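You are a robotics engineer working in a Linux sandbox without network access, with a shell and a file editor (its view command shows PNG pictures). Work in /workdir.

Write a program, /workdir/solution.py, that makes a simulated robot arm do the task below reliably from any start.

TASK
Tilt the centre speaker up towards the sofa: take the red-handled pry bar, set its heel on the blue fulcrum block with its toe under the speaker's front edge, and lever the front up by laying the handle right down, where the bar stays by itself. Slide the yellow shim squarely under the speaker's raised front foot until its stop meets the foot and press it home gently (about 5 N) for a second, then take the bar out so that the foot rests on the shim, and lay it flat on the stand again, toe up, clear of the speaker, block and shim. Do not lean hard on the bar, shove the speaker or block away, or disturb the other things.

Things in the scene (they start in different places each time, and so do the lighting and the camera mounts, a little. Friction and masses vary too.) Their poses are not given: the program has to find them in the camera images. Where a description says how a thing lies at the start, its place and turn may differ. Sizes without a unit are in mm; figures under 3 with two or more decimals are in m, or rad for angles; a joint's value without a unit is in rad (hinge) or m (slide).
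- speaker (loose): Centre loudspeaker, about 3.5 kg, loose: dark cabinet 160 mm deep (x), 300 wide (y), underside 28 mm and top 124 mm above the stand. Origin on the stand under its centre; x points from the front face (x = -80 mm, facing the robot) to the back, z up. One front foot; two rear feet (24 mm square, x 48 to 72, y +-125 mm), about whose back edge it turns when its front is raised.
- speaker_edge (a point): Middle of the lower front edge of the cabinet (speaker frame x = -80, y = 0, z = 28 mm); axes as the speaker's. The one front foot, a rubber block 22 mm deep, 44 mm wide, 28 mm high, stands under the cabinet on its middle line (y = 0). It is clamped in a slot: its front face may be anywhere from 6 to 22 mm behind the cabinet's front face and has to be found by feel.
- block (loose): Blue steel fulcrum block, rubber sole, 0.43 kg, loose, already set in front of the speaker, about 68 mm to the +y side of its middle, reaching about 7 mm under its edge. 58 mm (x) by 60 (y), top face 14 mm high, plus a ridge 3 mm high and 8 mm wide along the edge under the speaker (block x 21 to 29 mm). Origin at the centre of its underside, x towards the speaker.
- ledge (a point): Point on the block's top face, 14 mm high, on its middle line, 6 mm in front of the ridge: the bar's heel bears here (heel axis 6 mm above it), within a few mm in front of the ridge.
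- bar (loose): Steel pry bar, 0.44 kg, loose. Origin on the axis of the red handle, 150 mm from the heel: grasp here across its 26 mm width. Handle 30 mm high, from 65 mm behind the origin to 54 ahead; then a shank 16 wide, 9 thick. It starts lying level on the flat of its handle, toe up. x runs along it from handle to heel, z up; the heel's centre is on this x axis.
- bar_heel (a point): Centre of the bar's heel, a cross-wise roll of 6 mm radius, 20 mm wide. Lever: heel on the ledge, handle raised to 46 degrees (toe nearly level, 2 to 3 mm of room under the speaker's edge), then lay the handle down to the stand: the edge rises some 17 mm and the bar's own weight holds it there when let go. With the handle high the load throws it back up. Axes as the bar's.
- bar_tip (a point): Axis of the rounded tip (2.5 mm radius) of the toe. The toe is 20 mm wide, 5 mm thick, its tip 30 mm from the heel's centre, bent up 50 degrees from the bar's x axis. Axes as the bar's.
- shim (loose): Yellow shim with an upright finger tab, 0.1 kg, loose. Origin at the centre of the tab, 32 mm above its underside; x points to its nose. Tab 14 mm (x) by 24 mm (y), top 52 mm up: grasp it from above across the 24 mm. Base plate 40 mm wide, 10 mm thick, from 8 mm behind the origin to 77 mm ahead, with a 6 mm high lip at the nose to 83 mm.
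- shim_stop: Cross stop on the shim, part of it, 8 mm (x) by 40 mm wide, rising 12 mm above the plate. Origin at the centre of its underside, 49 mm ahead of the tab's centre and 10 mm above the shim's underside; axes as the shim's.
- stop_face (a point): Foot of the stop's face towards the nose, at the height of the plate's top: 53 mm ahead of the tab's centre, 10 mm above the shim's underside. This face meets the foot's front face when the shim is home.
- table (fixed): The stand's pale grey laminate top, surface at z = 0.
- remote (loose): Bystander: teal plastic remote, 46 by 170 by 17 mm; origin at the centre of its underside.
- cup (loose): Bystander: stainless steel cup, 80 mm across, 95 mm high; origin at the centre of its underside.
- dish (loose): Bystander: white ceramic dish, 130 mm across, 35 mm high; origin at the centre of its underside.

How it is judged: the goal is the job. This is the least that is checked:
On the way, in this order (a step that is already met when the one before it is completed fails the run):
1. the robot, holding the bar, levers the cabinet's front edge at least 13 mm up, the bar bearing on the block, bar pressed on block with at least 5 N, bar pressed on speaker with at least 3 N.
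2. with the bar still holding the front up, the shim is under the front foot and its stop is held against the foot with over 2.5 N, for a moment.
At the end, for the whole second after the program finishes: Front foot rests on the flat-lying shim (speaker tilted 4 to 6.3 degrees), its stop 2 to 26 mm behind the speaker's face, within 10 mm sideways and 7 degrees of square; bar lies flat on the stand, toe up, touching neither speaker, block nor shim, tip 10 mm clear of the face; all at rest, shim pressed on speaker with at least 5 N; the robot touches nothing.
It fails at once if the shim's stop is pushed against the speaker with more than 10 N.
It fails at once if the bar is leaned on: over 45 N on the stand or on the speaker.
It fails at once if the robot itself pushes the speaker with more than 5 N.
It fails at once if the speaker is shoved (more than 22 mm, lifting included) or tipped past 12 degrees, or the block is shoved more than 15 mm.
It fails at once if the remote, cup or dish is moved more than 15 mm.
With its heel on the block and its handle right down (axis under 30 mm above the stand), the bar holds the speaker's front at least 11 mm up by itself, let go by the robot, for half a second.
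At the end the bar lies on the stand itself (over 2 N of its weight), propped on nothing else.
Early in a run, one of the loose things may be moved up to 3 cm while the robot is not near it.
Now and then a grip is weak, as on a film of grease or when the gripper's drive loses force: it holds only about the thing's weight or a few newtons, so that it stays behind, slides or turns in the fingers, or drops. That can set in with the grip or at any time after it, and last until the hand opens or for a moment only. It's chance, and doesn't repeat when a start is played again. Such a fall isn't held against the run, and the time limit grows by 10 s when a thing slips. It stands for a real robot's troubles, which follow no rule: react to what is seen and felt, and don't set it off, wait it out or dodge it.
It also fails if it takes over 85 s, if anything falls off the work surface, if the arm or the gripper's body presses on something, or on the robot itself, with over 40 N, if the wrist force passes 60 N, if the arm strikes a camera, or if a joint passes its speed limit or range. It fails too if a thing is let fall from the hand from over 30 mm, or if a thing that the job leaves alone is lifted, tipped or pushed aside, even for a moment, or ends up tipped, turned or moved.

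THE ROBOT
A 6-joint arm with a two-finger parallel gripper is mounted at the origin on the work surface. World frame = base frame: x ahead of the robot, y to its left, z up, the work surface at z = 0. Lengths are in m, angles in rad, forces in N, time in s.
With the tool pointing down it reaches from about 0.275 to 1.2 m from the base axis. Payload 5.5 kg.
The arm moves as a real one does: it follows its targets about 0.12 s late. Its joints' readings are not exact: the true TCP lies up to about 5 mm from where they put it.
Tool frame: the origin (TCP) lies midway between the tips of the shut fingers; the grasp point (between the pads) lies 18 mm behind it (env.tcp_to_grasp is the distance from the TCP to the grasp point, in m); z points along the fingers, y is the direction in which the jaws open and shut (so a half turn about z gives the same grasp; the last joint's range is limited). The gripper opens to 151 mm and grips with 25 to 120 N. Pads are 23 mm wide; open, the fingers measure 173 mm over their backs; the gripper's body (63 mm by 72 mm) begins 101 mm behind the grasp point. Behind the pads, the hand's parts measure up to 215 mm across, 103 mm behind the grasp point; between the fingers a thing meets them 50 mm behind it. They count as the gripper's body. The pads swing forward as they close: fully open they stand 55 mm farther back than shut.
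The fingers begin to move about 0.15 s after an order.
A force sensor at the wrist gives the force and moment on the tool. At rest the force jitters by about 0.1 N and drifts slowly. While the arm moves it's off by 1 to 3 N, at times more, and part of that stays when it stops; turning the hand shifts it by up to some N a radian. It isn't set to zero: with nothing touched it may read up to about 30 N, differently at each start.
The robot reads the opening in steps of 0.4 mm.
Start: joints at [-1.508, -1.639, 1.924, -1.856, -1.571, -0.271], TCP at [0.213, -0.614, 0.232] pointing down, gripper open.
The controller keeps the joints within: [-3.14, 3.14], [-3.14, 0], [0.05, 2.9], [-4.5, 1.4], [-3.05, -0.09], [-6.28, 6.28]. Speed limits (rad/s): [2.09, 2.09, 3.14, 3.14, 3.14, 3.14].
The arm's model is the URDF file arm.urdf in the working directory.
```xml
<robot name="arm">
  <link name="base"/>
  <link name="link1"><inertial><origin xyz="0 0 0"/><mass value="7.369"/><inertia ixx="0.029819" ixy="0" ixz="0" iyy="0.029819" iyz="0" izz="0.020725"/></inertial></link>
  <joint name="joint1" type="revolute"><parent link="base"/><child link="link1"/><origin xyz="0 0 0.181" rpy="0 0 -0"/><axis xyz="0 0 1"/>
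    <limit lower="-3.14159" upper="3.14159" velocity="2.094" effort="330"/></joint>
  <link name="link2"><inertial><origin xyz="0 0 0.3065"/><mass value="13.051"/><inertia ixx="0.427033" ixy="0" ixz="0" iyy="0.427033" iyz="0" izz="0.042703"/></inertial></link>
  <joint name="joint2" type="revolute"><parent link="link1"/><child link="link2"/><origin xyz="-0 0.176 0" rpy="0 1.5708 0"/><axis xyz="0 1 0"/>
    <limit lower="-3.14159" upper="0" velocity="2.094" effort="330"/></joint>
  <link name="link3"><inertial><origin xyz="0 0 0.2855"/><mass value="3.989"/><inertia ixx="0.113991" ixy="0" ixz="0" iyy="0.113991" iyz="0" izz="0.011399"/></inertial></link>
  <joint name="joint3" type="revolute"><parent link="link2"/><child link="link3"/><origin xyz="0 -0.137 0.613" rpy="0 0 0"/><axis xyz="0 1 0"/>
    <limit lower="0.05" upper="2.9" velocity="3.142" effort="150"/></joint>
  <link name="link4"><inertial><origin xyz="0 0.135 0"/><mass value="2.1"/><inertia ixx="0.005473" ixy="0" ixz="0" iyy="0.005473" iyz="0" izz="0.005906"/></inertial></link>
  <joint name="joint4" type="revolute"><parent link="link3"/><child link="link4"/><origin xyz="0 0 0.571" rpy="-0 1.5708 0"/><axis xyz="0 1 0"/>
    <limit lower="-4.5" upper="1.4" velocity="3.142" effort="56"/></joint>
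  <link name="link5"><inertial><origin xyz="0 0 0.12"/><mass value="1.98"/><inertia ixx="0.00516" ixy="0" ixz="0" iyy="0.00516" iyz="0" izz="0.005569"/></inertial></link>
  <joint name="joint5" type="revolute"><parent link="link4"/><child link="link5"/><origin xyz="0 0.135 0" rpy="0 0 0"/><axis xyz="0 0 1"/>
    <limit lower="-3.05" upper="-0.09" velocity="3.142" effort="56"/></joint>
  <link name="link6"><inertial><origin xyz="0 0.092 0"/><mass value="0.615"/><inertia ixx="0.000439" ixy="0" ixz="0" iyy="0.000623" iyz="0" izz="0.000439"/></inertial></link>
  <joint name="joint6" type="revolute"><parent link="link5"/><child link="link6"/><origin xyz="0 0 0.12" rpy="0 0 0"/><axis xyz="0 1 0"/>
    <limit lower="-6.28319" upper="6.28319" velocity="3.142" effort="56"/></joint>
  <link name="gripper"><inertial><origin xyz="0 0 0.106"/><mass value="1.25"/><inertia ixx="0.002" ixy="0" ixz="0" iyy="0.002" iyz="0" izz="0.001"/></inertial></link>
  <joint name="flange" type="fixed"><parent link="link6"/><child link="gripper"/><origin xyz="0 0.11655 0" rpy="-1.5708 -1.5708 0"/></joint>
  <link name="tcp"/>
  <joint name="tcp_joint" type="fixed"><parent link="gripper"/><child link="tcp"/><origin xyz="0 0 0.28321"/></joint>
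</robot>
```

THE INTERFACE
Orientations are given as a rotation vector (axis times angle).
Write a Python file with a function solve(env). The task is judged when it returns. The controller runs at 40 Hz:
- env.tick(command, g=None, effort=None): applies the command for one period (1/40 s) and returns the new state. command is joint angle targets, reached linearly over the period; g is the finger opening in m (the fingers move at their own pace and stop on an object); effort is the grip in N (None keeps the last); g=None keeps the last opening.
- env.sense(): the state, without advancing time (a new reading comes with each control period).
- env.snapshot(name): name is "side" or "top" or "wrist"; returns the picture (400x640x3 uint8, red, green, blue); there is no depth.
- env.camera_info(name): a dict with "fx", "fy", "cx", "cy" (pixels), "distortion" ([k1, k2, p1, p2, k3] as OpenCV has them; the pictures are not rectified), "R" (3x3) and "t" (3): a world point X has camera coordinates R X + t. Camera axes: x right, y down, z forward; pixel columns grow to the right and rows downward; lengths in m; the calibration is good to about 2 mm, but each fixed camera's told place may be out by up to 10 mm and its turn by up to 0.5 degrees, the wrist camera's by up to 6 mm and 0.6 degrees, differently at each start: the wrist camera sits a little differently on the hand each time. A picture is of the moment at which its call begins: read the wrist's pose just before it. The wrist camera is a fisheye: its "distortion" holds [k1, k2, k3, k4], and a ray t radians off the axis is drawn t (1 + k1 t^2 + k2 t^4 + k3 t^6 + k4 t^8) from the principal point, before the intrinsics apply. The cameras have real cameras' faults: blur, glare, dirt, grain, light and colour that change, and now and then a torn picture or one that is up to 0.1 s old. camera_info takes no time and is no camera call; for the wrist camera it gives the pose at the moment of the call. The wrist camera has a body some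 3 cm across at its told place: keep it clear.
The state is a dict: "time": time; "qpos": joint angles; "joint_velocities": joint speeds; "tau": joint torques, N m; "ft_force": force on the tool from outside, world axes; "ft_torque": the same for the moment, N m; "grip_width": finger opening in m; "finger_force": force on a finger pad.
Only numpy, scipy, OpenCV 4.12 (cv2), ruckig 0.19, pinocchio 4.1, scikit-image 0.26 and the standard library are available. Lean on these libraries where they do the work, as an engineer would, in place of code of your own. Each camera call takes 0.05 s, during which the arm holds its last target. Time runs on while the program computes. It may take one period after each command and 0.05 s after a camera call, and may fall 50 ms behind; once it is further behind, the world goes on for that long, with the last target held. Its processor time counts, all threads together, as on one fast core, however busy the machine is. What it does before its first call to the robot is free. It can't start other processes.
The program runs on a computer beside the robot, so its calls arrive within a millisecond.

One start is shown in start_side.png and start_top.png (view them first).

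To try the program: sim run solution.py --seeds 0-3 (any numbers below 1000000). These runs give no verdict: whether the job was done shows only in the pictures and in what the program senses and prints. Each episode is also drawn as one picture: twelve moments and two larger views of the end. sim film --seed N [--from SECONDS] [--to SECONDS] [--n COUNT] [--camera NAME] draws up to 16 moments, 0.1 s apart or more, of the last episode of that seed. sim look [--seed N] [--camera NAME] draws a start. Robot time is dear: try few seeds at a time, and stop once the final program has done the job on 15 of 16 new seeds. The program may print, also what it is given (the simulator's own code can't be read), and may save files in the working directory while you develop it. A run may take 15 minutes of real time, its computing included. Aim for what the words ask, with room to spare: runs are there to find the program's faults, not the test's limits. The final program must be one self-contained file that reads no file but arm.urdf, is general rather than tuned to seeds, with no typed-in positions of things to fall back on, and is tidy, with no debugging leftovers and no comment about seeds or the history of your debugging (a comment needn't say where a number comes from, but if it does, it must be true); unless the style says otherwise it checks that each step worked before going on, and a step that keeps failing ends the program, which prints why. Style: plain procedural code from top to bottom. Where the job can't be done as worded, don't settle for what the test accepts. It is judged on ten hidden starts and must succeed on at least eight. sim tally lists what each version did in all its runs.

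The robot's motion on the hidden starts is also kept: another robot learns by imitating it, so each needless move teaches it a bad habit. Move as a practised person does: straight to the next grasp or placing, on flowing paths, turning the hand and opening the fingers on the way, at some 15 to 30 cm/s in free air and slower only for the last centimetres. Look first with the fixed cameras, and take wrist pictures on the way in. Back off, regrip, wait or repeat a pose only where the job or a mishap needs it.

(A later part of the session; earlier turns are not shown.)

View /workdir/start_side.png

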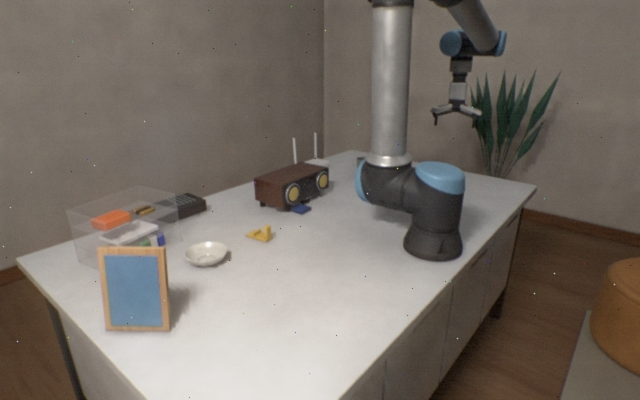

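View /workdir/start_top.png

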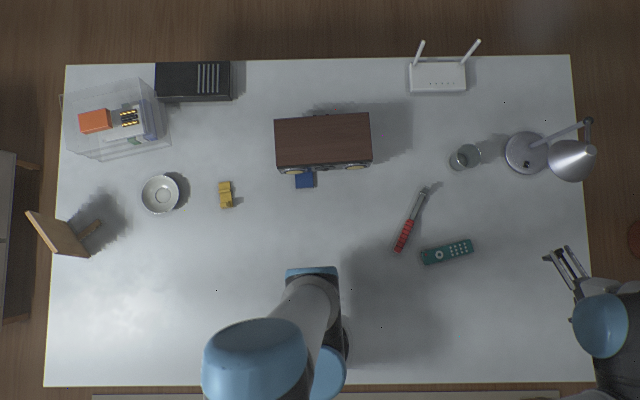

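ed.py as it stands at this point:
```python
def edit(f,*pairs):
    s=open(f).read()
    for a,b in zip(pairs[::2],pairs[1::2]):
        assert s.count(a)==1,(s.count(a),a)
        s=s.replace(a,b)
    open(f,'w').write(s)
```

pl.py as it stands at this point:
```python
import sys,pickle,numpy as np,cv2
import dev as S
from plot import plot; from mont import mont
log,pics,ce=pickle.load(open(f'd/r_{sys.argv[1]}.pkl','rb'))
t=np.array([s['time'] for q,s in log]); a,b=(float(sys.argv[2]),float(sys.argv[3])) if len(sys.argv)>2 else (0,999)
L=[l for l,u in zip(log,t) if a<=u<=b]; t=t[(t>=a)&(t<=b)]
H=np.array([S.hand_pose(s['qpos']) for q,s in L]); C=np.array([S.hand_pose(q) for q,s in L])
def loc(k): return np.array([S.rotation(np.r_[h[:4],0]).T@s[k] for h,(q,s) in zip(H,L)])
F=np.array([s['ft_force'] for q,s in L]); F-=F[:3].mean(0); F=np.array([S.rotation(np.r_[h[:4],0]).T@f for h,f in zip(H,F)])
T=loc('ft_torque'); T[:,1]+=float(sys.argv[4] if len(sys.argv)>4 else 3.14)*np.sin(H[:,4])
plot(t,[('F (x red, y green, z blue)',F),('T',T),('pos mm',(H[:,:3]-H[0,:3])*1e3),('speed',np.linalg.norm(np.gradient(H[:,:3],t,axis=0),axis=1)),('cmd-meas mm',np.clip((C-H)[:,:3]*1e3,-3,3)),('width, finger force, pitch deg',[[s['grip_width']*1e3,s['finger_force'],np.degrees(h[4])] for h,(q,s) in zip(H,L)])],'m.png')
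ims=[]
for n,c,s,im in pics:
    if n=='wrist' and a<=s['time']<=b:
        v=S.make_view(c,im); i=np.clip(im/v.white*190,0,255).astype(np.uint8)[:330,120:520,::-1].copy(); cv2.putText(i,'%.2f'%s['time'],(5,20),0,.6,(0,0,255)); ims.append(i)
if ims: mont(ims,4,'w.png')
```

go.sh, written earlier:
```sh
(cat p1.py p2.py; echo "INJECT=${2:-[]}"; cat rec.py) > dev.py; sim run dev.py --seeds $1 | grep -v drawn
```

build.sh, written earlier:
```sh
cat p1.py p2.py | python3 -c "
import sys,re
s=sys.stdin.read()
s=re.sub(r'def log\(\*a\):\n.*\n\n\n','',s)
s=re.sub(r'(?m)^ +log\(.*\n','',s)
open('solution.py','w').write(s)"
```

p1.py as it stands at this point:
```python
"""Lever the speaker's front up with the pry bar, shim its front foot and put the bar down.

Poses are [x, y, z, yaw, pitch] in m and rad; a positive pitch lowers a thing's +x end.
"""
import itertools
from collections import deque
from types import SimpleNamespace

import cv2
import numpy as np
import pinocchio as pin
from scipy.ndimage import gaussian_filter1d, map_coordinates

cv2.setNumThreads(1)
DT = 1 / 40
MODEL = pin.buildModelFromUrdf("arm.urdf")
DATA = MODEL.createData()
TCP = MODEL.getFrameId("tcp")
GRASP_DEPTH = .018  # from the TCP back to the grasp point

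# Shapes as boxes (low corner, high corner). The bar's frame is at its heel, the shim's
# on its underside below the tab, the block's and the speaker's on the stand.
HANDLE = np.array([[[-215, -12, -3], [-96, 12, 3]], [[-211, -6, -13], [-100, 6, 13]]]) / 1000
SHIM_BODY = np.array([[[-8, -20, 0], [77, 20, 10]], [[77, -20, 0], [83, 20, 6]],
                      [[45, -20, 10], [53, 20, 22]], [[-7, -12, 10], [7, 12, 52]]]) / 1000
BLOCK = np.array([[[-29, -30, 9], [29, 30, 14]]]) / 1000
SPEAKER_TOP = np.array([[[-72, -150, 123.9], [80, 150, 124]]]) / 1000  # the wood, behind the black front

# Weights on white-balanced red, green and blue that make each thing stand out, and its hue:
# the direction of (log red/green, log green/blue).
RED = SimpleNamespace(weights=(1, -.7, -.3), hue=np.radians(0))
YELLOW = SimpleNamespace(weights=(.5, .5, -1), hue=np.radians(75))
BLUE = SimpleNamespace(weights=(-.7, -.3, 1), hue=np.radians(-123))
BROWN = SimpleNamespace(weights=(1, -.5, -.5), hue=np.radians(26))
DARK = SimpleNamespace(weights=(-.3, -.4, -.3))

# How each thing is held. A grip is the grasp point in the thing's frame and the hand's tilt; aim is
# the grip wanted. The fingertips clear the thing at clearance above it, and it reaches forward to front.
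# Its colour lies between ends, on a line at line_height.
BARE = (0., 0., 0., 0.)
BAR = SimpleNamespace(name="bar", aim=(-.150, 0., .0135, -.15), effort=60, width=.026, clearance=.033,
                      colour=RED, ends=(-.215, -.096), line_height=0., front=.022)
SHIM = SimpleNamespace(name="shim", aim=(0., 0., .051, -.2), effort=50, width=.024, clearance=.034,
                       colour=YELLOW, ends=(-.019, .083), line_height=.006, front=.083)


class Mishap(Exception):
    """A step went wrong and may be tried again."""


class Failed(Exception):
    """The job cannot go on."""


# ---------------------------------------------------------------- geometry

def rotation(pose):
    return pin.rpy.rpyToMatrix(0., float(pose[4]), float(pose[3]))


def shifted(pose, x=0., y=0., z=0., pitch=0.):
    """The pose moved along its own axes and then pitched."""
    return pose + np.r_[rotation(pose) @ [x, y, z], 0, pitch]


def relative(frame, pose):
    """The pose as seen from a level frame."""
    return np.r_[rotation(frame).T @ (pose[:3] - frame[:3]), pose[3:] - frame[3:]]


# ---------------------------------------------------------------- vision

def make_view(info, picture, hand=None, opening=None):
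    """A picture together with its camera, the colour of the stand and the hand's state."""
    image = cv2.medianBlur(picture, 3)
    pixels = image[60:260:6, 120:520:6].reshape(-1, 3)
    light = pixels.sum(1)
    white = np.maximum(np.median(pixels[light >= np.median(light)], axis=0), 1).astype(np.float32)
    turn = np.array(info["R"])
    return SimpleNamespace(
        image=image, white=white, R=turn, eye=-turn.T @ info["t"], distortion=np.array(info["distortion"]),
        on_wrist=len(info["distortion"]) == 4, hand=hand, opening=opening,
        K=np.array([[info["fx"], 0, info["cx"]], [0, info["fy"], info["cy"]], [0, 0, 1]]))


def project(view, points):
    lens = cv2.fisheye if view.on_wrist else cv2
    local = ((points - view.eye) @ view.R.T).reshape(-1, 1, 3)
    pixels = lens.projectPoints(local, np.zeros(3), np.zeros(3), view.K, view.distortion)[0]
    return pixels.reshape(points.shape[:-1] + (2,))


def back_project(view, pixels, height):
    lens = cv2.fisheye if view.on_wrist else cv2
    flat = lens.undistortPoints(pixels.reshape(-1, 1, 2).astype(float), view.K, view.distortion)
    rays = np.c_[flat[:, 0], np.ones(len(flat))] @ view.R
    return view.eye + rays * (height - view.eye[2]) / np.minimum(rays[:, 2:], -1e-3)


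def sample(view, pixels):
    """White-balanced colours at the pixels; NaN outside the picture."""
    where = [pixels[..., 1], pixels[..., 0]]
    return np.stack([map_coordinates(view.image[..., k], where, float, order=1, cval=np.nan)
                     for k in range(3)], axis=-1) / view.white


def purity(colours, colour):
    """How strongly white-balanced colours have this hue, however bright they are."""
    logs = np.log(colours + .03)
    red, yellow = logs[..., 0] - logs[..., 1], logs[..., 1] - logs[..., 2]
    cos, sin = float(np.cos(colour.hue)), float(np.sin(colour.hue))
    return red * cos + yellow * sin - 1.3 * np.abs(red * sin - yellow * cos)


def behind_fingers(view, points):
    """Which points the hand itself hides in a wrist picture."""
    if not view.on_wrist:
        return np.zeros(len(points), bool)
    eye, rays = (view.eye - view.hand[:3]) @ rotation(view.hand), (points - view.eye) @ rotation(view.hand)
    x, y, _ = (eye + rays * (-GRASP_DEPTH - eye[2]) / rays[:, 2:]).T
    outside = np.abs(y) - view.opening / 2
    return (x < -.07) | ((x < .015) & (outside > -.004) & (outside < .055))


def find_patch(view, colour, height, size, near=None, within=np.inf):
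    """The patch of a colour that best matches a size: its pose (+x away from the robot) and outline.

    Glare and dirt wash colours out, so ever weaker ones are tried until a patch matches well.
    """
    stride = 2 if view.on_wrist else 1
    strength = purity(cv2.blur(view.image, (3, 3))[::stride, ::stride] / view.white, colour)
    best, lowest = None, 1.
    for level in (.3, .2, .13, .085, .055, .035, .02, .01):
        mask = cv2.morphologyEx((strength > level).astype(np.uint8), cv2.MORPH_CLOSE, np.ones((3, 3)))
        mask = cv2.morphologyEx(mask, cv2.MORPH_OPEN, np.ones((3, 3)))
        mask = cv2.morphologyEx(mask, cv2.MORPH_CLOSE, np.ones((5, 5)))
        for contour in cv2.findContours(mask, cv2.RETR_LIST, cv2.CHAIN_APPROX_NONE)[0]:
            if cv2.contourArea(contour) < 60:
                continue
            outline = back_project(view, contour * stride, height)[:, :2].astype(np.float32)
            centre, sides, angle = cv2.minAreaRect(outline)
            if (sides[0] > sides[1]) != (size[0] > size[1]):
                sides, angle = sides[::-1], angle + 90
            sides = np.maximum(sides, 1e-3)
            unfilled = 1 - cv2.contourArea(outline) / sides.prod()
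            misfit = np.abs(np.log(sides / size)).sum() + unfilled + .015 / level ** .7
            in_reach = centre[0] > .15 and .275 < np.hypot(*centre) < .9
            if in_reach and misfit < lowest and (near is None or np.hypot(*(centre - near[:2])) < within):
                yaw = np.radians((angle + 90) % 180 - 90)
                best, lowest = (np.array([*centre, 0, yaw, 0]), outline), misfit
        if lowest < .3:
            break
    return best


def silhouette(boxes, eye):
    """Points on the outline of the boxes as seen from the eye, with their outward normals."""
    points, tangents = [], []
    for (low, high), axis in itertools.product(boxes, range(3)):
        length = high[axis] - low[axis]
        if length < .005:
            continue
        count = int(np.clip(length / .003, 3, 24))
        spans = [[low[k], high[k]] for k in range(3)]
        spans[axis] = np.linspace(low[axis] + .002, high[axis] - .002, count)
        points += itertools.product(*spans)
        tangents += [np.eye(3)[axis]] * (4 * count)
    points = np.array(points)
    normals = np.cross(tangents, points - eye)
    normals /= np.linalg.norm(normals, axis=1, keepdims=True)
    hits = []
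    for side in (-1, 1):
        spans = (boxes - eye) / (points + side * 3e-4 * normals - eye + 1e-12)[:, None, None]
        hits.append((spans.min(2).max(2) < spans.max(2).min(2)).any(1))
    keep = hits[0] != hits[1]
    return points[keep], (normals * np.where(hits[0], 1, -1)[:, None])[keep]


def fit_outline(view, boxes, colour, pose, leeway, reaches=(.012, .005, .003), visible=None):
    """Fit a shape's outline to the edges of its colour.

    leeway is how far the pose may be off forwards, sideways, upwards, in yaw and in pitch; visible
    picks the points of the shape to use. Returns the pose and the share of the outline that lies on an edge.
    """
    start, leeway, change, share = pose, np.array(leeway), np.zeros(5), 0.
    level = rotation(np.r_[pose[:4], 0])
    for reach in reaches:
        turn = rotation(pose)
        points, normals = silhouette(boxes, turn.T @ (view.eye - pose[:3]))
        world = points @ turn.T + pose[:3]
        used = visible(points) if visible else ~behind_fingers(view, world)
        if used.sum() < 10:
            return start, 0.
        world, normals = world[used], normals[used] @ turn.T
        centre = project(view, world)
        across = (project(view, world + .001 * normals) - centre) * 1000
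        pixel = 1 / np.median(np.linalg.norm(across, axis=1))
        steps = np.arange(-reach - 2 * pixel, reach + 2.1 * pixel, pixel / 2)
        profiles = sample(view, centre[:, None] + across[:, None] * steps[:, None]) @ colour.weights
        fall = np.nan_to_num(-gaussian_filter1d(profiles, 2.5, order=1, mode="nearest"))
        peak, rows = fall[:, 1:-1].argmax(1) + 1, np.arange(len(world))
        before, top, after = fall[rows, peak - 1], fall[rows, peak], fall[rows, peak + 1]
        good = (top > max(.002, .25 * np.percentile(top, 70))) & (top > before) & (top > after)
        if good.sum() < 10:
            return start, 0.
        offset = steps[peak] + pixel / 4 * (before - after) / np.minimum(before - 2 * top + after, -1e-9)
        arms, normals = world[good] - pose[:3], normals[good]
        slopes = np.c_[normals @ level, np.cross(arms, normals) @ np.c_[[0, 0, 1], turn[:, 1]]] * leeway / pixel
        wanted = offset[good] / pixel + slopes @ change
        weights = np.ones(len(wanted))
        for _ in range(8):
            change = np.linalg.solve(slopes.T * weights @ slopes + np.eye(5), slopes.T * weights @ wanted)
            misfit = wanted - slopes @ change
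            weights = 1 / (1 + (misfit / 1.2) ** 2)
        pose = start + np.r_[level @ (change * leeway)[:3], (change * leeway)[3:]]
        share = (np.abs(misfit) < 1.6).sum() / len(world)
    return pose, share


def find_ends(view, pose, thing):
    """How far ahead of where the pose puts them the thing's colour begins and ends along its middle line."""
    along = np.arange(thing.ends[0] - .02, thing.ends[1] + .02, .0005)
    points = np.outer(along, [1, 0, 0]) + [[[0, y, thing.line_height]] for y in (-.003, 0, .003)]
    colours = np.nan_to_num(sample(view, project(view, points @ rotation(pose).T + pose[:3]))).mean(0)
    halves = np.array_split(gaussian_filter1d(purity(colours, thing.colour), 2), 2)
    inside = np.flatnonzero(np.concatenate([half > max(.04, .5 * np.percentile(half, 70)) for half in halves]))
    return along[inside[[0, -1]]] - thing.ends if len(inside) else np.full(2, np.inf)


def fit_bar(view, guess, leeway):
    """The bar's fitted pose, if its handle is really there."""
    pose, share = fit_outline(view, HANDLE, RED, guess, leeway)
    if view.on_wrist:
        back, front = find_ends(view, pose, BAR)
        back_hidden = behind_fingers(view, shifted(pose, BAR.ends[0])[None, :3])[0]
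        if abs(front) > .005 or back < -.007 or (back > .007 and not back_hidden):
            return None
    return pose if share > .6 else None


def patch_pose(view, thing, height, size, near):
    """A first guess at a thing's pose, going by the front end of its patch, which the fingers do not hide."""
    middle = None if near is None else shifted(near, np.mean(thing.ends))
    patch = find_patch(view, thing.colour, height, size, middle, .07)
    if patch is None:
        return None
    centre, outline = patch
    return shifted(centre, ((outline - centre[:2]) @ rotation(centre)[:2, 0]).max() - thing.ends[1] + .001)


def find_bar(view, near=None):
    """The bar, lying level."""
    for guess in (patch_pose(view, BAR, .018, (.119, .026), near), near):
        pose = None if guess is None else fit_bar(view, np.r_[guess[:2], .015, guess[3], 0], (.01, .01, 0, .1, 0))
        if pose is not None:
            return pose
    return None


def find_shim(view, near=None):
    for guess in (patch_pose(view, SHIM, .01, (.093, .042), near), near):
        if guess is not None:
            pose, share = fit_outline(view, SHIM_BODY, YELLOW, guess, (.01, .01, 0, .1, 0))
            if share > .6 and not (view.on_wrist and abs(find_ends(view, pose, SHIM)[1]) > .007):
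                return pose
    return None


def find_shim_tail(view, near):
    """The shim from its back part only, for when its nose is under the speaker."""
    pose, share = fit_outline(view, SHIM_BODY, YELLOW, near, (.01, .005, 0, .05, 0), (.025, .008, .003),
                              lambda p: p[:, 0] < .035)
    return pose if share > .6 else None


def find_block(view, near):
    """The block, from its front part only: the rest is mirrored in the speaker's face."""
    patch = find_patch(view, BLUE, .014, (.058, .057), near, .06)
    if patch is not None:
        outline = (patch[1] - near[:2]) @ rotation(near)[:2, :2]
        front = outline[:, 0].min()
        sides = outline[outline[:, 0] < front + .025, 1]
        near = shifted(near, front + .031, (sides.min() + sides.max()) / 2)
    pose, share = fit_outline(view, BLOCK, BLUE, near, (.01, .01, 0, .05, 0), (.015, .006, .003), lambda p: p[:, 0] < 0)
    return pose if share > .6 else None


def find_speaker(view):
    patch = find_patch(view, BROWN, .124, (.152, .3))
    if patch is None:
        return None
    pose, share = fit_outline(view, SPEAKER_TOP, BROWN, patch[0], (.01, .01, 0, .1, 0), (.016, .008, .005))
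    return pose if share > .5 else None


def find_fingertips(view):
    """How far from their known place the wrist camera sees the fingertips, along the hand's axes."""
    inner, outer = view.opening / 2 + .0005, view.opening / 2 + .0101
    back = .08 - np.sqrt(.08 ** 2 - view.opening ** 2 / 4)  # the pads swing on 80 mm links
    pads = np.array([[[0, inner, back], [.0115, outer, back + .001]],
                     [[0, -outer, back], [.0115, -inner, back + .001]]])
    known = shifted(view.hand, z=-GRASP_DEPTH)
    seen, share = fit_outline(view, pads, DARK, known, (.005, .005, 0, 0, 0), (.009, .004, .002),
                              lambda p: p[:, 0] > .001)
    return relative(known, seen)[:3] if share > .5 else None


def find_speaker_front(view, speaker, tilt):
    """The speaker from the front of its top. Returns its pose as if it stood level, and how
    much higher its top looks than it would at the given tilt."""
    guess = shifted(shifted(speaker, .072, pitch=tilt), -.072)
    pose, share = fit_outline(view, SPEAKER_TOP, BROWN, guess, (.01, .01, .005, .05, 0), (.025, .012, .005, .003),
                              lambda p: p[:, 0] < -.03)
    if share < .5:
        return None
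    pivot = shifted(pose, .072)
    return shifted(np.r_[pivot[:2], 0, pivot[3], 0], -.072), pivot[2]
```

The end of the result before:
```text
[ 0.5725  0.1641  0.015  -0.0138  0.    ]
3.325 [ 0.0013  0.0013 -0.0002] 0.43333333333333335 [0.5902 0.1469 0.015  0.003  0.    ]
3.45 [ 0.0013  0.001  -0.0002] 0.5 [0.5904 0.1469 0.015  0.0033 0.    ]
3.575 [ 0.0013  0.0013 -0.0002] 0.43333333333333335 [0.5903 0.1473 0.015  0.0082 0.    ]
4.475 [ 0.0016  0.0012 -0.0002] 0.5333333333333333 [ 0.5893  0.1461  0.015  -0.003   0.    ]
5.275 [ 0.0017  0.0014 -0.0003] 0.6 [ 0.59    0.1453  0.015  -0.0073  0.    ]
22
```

```bash
cd /workdir && cat > t21.py <<'EOF'
import sys,pickle,numpy as np,cv2,glob
import dev as S
np.set_printoptions(precision=1,suppress=True,linewidth=200)
for f in sorted(glob.glob('d/r_*.pkl')):
  log,pics,ce=pickle.load(open(f,'rb'))
  out=[]
  for n,c,s,im in pics:
    if n!='wrist' or s['grip_width']<.04: continue
    view=S.make_view(c,im,S.hand_pose(s['qpos']),s['grip_width'])
    inner, outer = view.opening / 2 + .0005, view.opening / 2 + .0101
    back = .08 - np.sqrt(.08 ** 2 - view.opening ** 2 / 4)
    pads = np.array([[[0, inner, back], [.0115, outer, back + .001]],[[0, -outer, back], [.0115, -inner, back + .001]]])
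    known = S.shifted(view.hand, z=-S.GRASP_DEPTH)
    seen, share = S.fit_outline(view, pads, S.DARK, known, (.005, .005, 0, 0, 0), (.009, .004, .002), lambda p: p[:, 0] > .001)
    out.append('%s %.2f'%(S.relative(known,seen)[:2]*1e3,share))
  print(f[4:8],' | '.join(out[:6]))
EOF
python3 t21.py
```

```text
0374 [-1.3  0.6] 0.73 | [-1.5  0.7] 0.73 | [-1.6  1.2] 0.50 | [-1.4  0.1] 0.83 | [-1.4  1.1] 0.53 | [-1.4  1.3] 0.53
2373 [-2.1 -2.4] 0.60 | [-1.9 -2.5] 0.63 | [-2.2 -2.2] 0.53 | [-2.1 -1.7] 0.53 | [-2.  -2.4] 0.60 | [-2.1 -1.8] 0.53
2873 [1.3 1.3] 0.43 | [1.3 1. ] 0.50 | [1.3 1.3] 0.43 | [1.6 1.2] 0.53 | [1.7 1.4] 0.60 | [1.5 1.2] 0.60
3896 [-3.2  3.4] 0.73 | [-3.2  3.4] 0.67 | [-3.2  3.5] 0.70 | [-4.1  3.5] 0.73 | [-3.1  3.4] 0.73 | [-3.5  3.5] 0.73
4114 [-3.8 -0.2] 0.60 | [-4.  -0.1] 0.60 | [-4.  -0.2] 0.43 | [-3.7 -0.7] 0.63 | [-4.  -0.1] 0.67 | [-4.1 -0.3] 0.67
4400 [-0.4 -0.4] 0.73 | [-0.4 -0.3] 0.60 | [-0.3 -0.2] 0.80 | [-0.4 -0.4] 0.80 | [-0.5 -0.4] 0.87 | [-0.4 -0.2] 0.80
4931 [5.4 2.3] 0.63 | [6.3 2.3] 0.73 | [5.5 1.9] 0.60 | [5.2 2.1] 0.73 | [5.4 2.3] 0.53 | [5.3 2.2] 0.73
5100 [-0.9  0.8] 0.73 | [-0.9  0.6] 0.60 | [-0.6  1. ] 0.73 | [-0.8  0.6] 0.73 | [-0.9  0.5] 0.73 | [-0.9  0.6] 0.73
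5415 [-4.2  1.2] 0.70 | [-4.2  1.5] 0.73 | [-4.   1.6] 0.80 | [-4.1  1.2] 0.70 | [-4.   1.3] 0.70 | [-4.   1.4] 0.87
5849 [-4.5 -2.4] 0.67 | [-4.6 -2.3] 0.67 | [-4.5 -2.1] 0.73 | [-4.4 -2.1] 0.73 | [-4.5 -2.3] 0.70 | [-4.4 -2.2] 0.80
6933 [-1.  -0.3] 0.57 | [-1.   0.4] 0.57 | [-0.9 -0.2] 0.53 | [-1.  -0.2] 0.53 | [-0.9 -0. ] 0.53 | [-1.  -1.4] 0.67
6954 [ 3.3 -1.4] 0.57 | [ 3.3 -1.6] 0.73 | [ 3.5 -1.2] 0.87 | [ 3.5 -1.1] 0.87 | [ 3.5 -1.3] 0.87 | [ 3.5 -1.4] 0.87
8272 [ 1.7 -0.6] 0.80 | [ 1.4 -0.5] 0.63 | [ 1.9 -0.5] 0.37 | [ 1.7 -0.8] 0.73 | [ 1.7 -0.9] 0.73 | [ 1.9 -0.8] 0.80
8699 [-1.4 -1.4] 0.80 | [-1.3 -1.6] 0.83 | [-1.2 -1.6] 0.83 | [-1.1 -1.5] 0.73 | [-1.2 -1.4] 0.83 | [-1.2 -1.2] 0.87
8751 [ 0.2 -1.5] 0.83 | [ 0.1 -1.8] 0.87 | [-0.1 -1.3] 0.70 | [-0.2 -1.7] 0.90 | [ 0.  -1.6] 0.73 | [ 0.1 -1.6] 0.73
9155 [-0.1 -3.9] 0.57 | [ 0.6 -3.4] 0.80 | [ 0.3 -3.4] 0.80 | [-0.  -3.3] 0.50 | [-0.1 -3.4] 0.50 | [-0. -3.] 0.57
9572 [ 4.4 -2.2] 0.60 | [ 4.3 -2.6] 0.57 | [ 4.4 -2.5] 0.73 | [ 4.4 -2.4] 0.80 | [ 4.4 -2.3] 0.77 | [ 4.1 -2.5] 0.83
9577 [-2.4  0.5] 0.57 | [-2.6  0.4] 0.60 | [-2.2  0.6] 0.73 | [-2.6  0.6] 0.73 | [-2.4  0.6] 0.73 | [-2.6  0.2] 0.80
9975 [-3.8  0.3] 0.73 | [-3.9 -0. ] 0.50 | [-3.7 -0.3] 0.73 | [-3.8  0. ] 0.53 | [-3.8  0. ] 0.53 | [-3.7 -0.4] 0.80
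```

```bash
cd /workdir && python3 -c "
from ed import edit
edit('p1.py','return relative(known, seen)[:3] if share > .5 else None','return relative(known, seen)[:3] if share > .3 else None')" && bash build.sh && bash go.sh 201 "[(3,0.7,0.5,0.004),(4,1.9,0.6,0.006)]" > o.txt; cut -c1-170 o.txt | tail -32; sim tally | tail -2
```

```text
      6.67 ends [0.  0.5]
      6.67 block [0.5962 0.0303 0.     0.0192 0.    ] [ 0.0071 -0.0043  0.     -0.0226  0.    ]
      8.07 ends [-3.5  0.5]
      8.95 touch [-0.0233  0.0001  0.0231  0.0001  0.8033]
      10.78 ridge [0.0132 0.     0.0238 0.0001 0.8032]
      13.40 down [ 0.0115 -0.      0.0229 -0.0004 -0.0347] -0.04626385105078419
      14.20 rests [ 0.0108 -0.0009  0.02   -0.0117 -0.023 ]
      17.05 held [ 2.5 -0.5]
      17.05 shim [ 0.4787 -0.2335  0.     -0.3861  0.    ]
      17.70 ends [ 0. -1.]
      18.85 ends [ 0. -1.]
      18.85 speaker [-0.0086  0.0025  0.      0.0382  0.    ] -0.008011804032394328
      20.18 touch [-0.172  -0.      0.0007  0.      0.    ]
      24.85 stop [-0.1188  0.      0.0012 -0.      0.0002]
      26.52 pressed [0.0007 0.0002 0.0004 0.     0.    ]
      29.55 held [-0.5  1.5]
      29.55 bar [ 0.0105 -0.0004  0.0206 -0.0095 -0.023 ]
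    31.1 s: the bar slipped out of the fingers
      34.27 held [-4.  3.]
      34.27 bar [ 0.0005 -0.0003  0.0206 -0.0155  0.1996]
      35.38 resting (array([-0.0053,  0.0002,  0.    , -0.0025,  0.    ]), np.float64(0.005793672031972261))
      35.38 ends [-1.  0.]
    36.4 s: the grip on the bar slackened
      36.98 set down at 0.018092399210370966
    37.0 s: the hand bumped into something
      37.50 set down at 0.01806293649216474
      38.42 set down at 0.012220434629882246
    Done: the speaker rests on the shim and the bar lies on the stand.
    block moved [-0.0053 -0.0002 -0.0144]
    END 39.5s stop behind face 17.9 side 2.1 yaw -1.1 deg (fit 0.95) top dz -3.4; speaker moved since [-0.0022 -0.0013 -0.0015]
    d/r_4400.pkl
1 run
version 18, dev.py: 1 runs, on seeds 201; peak wrist force 29 N, highest fall 9 mm, largest shift of a thing to be left alone 12 mm
The program as it stands hasn't run.
```

```bash
cd /workdir && sim film --seed 201 --from 30 --to 40 --n 12 --camera side; ls -t *.png | head -3
```

```text
picture: /workdir/pics/part_4_201.png
w.png
m.png
w1.png
```

View /workdir/pics/part_4_201.png

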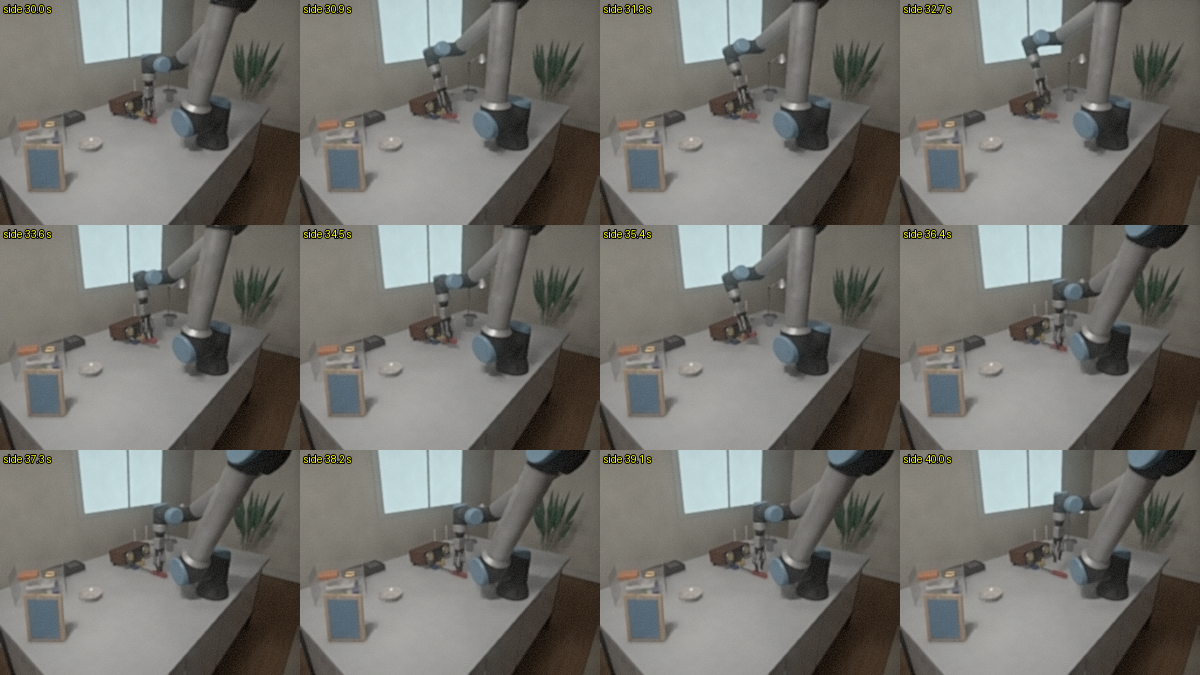

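```bash
cd /workdir && python3 pl.py 4400 35 45 3.29
```

View /workdir/w.png

View /workdir/m.png

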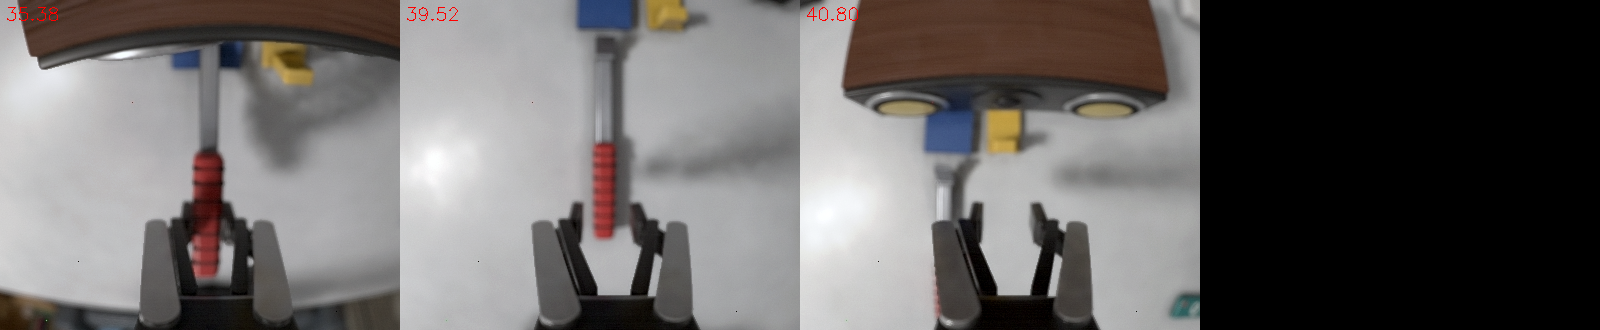

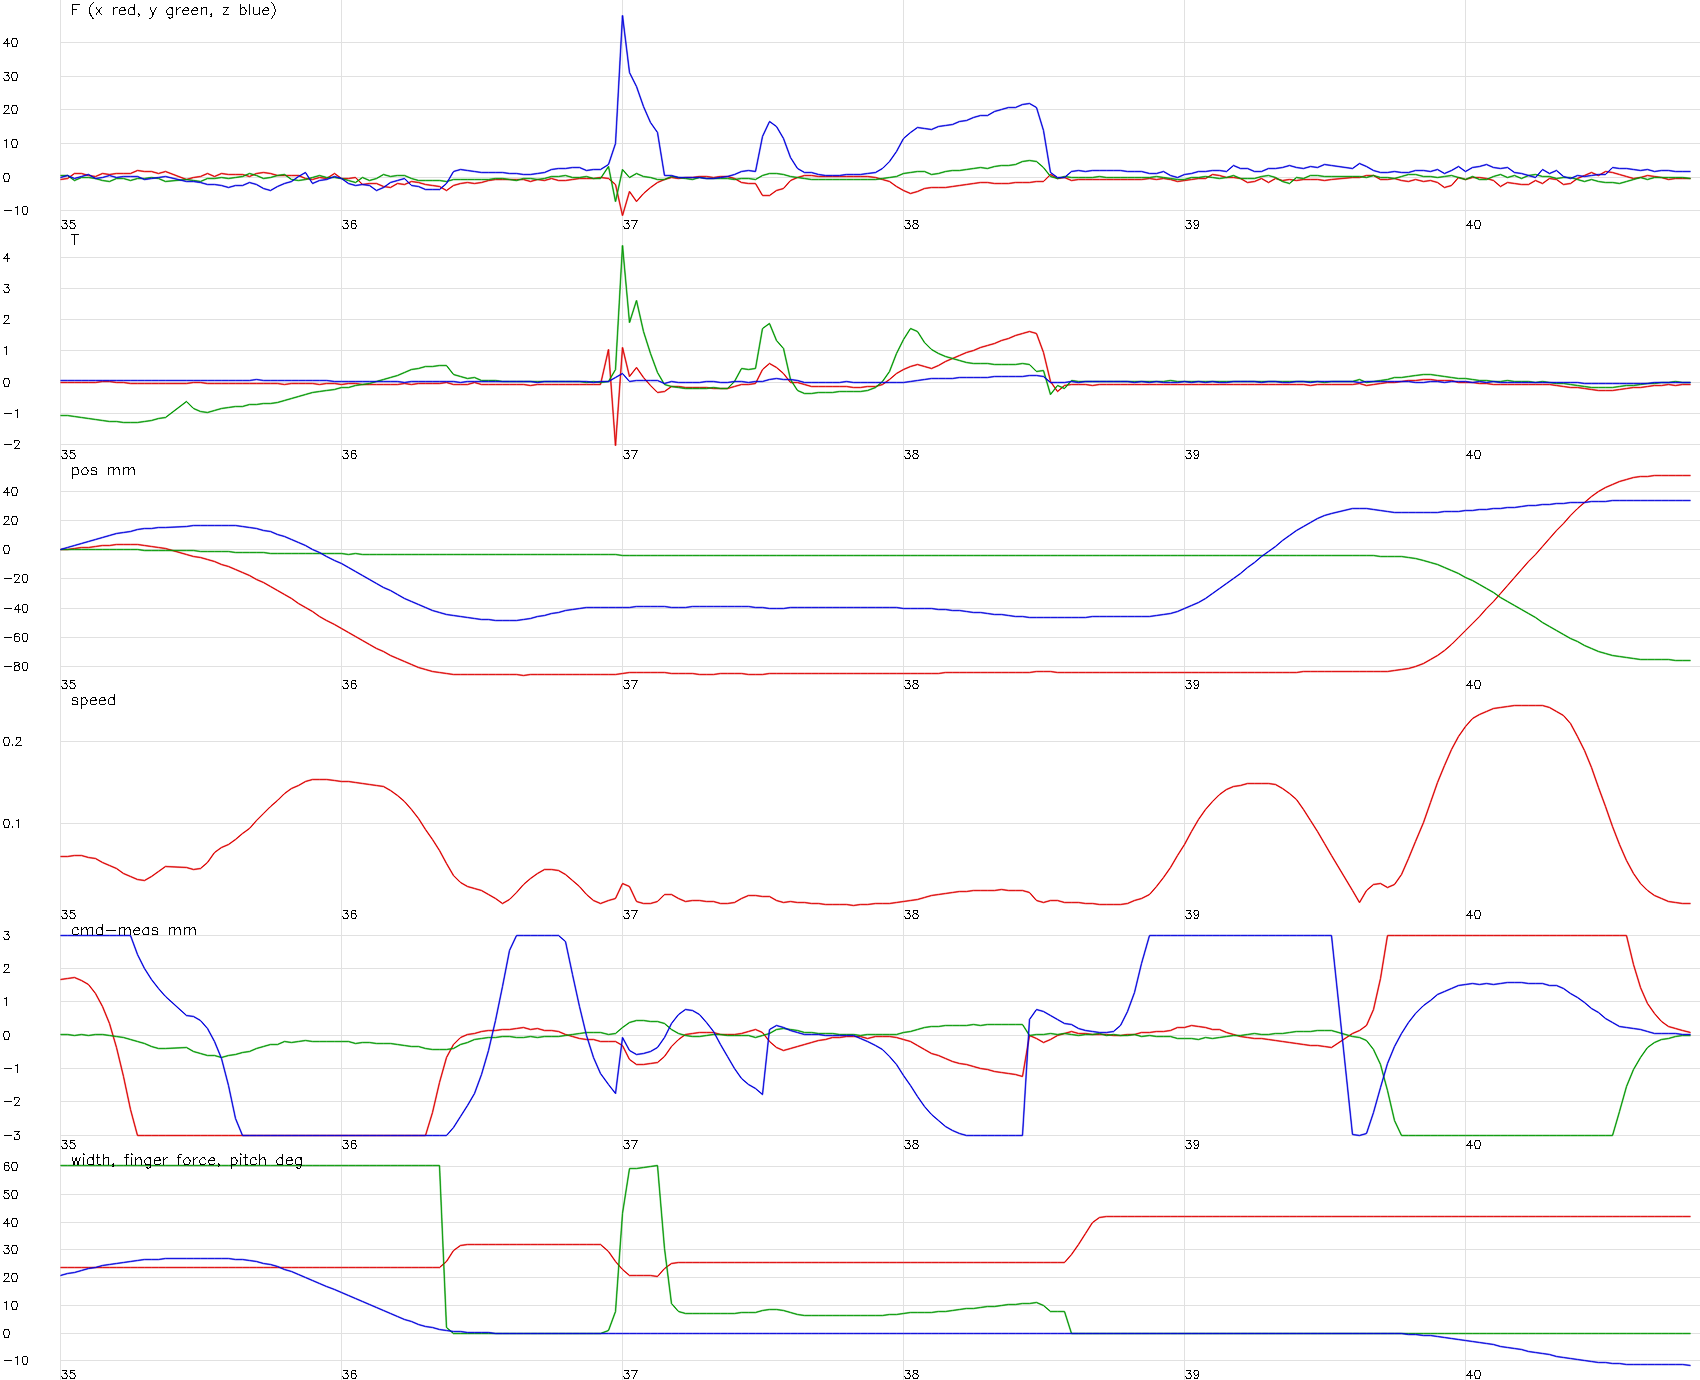

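```bash
cd /workdir && md5sum solution.py && sim run solution.py --seeds 300-303
```

```text
f87bab162956d9fb0b787858d5c1571f  solution.py
seed 300: ran (44.35 s)
  peaks (forces smoothed over 0.04 s; joint_speed as a share of its limit): {'wrist_N': 20.95, 'joint_speed': 0.42}
  printed:
    17.8 s: the grip on the shim slackened
    25.2 s: the shim does not sit flat on the stand
    Done: the speaker rests on the shim and the bar lies on the stand.
seed 301: ran (33.62 s)
  peaks (forces smoothed over 0.04 s; joint_speed as a share of its limit): {'wrist_N': 21.24, 'joint_speed': 0.41}
  printed:
    Done: the speaker rests on the shim and the bar lies on the stand.
seed 302: ran (32.5 s)
  peaks (forces smoothed over 0.04 s; joint_speed as a share of its limit): {'wrist_N': 21.63, 'joint_speed': 0.34}
  printed:
    Done: the speaker rests on the shim and the bar lies on the stand.
seed 303: ran (34.25 s)
  peaks (forces smoothed over 0.04 s; joint_speed as a share of its limit): {'wrist_N': 22.46, 'joint_speed': 0.39}
  printed:
    Done: the speaker rests on the shim and the bar lies on the stand.
seed 300 drawn, picture: /workdir/pics/film_35_300.png
seed 301 drawn, picture: /workdir/pics/film_35_301.png
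seed 302 drawn, picture: /workdir/pics/film_35_302.png
seed 303 drawn, picture: /workdir/pics/film_35_303.png
4 run
```

View /workdir/pics/film_35_300.png

```bash
cd /workdir && sim film --seed 300 --from 16 --to 36 --n 16 --camera wrist; python3 -c "
import cv2;print(cv2.imread('pics/film_35_300.png').shape)"
```

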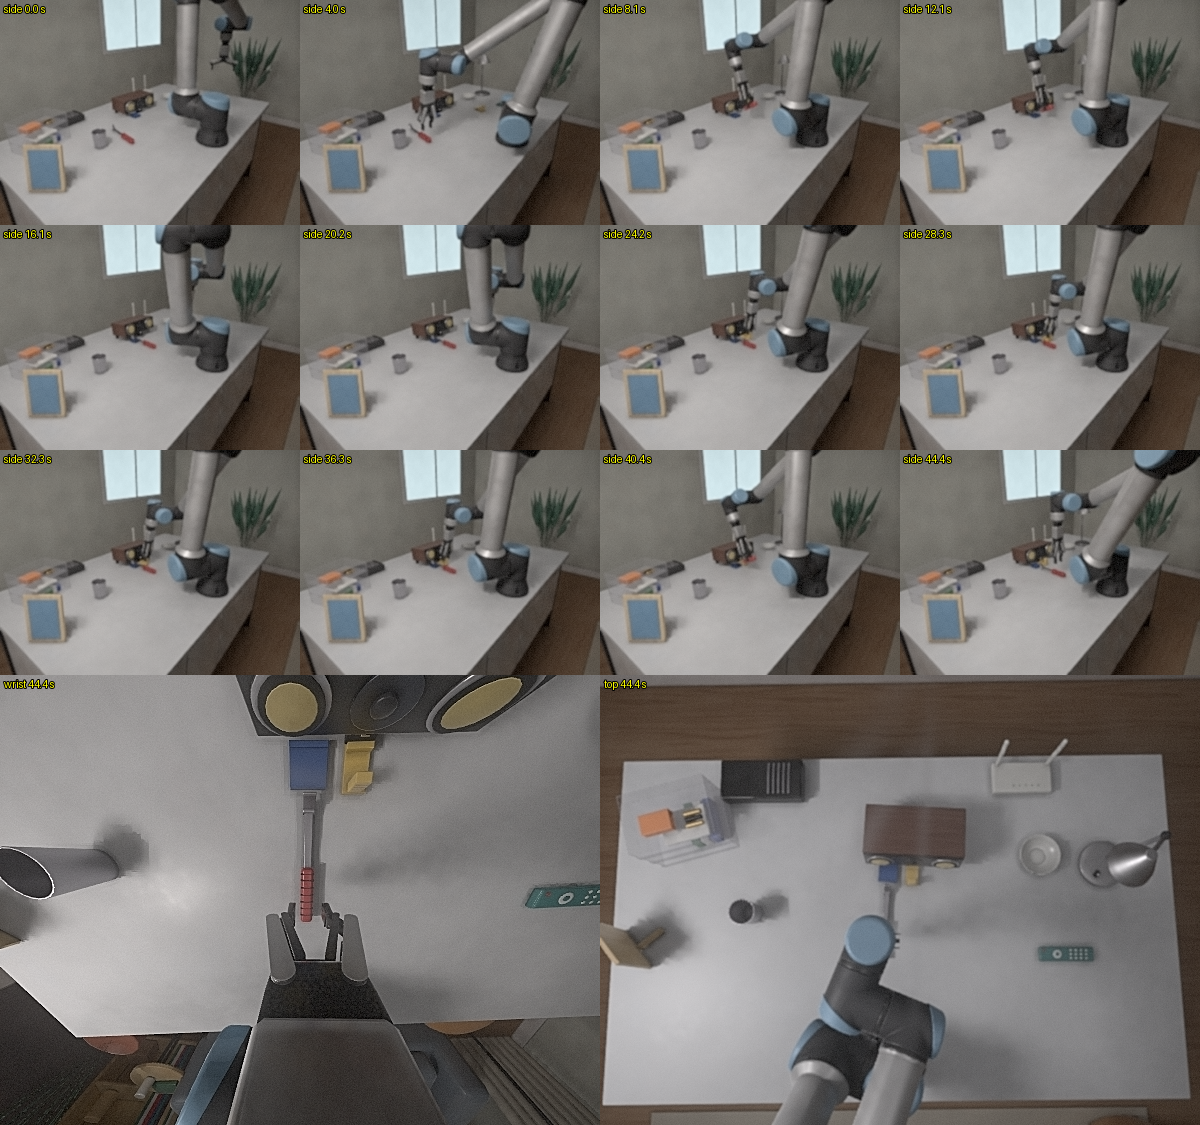

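```text
picture: /workdir/pics/part_5_300.png
(1125, 1200, 3)
```

View /workdir/pics/part_5_300.png

```bash
cd /workdir && cat > ends.py <<'EOF'
import sys,glob,cv2,numpy as np,os
cols=[]
for s in sys.argv[1:]:
    f=max(glob.glob(f'pics/film_*_{s}.png'),key=os.path.getmtime); im=cv2.imread(f)
    w=cv2.resize(im[675:945,220:440],None,fx=2,fy=2,interpolation=cv2.INTER_CUBIC); t=cv2.resize(im[725:1125,600:1200],(440,293))
    cv2.putText(w,s,(5,520),0,1,(0,0,255),2); cols.append(np.vstack([w,t]))
cv2.imwrite('ends.png',np.hstack(cols))
EOF
python3 ends.py 300 301 302 303
```

View /workdir/ends.png

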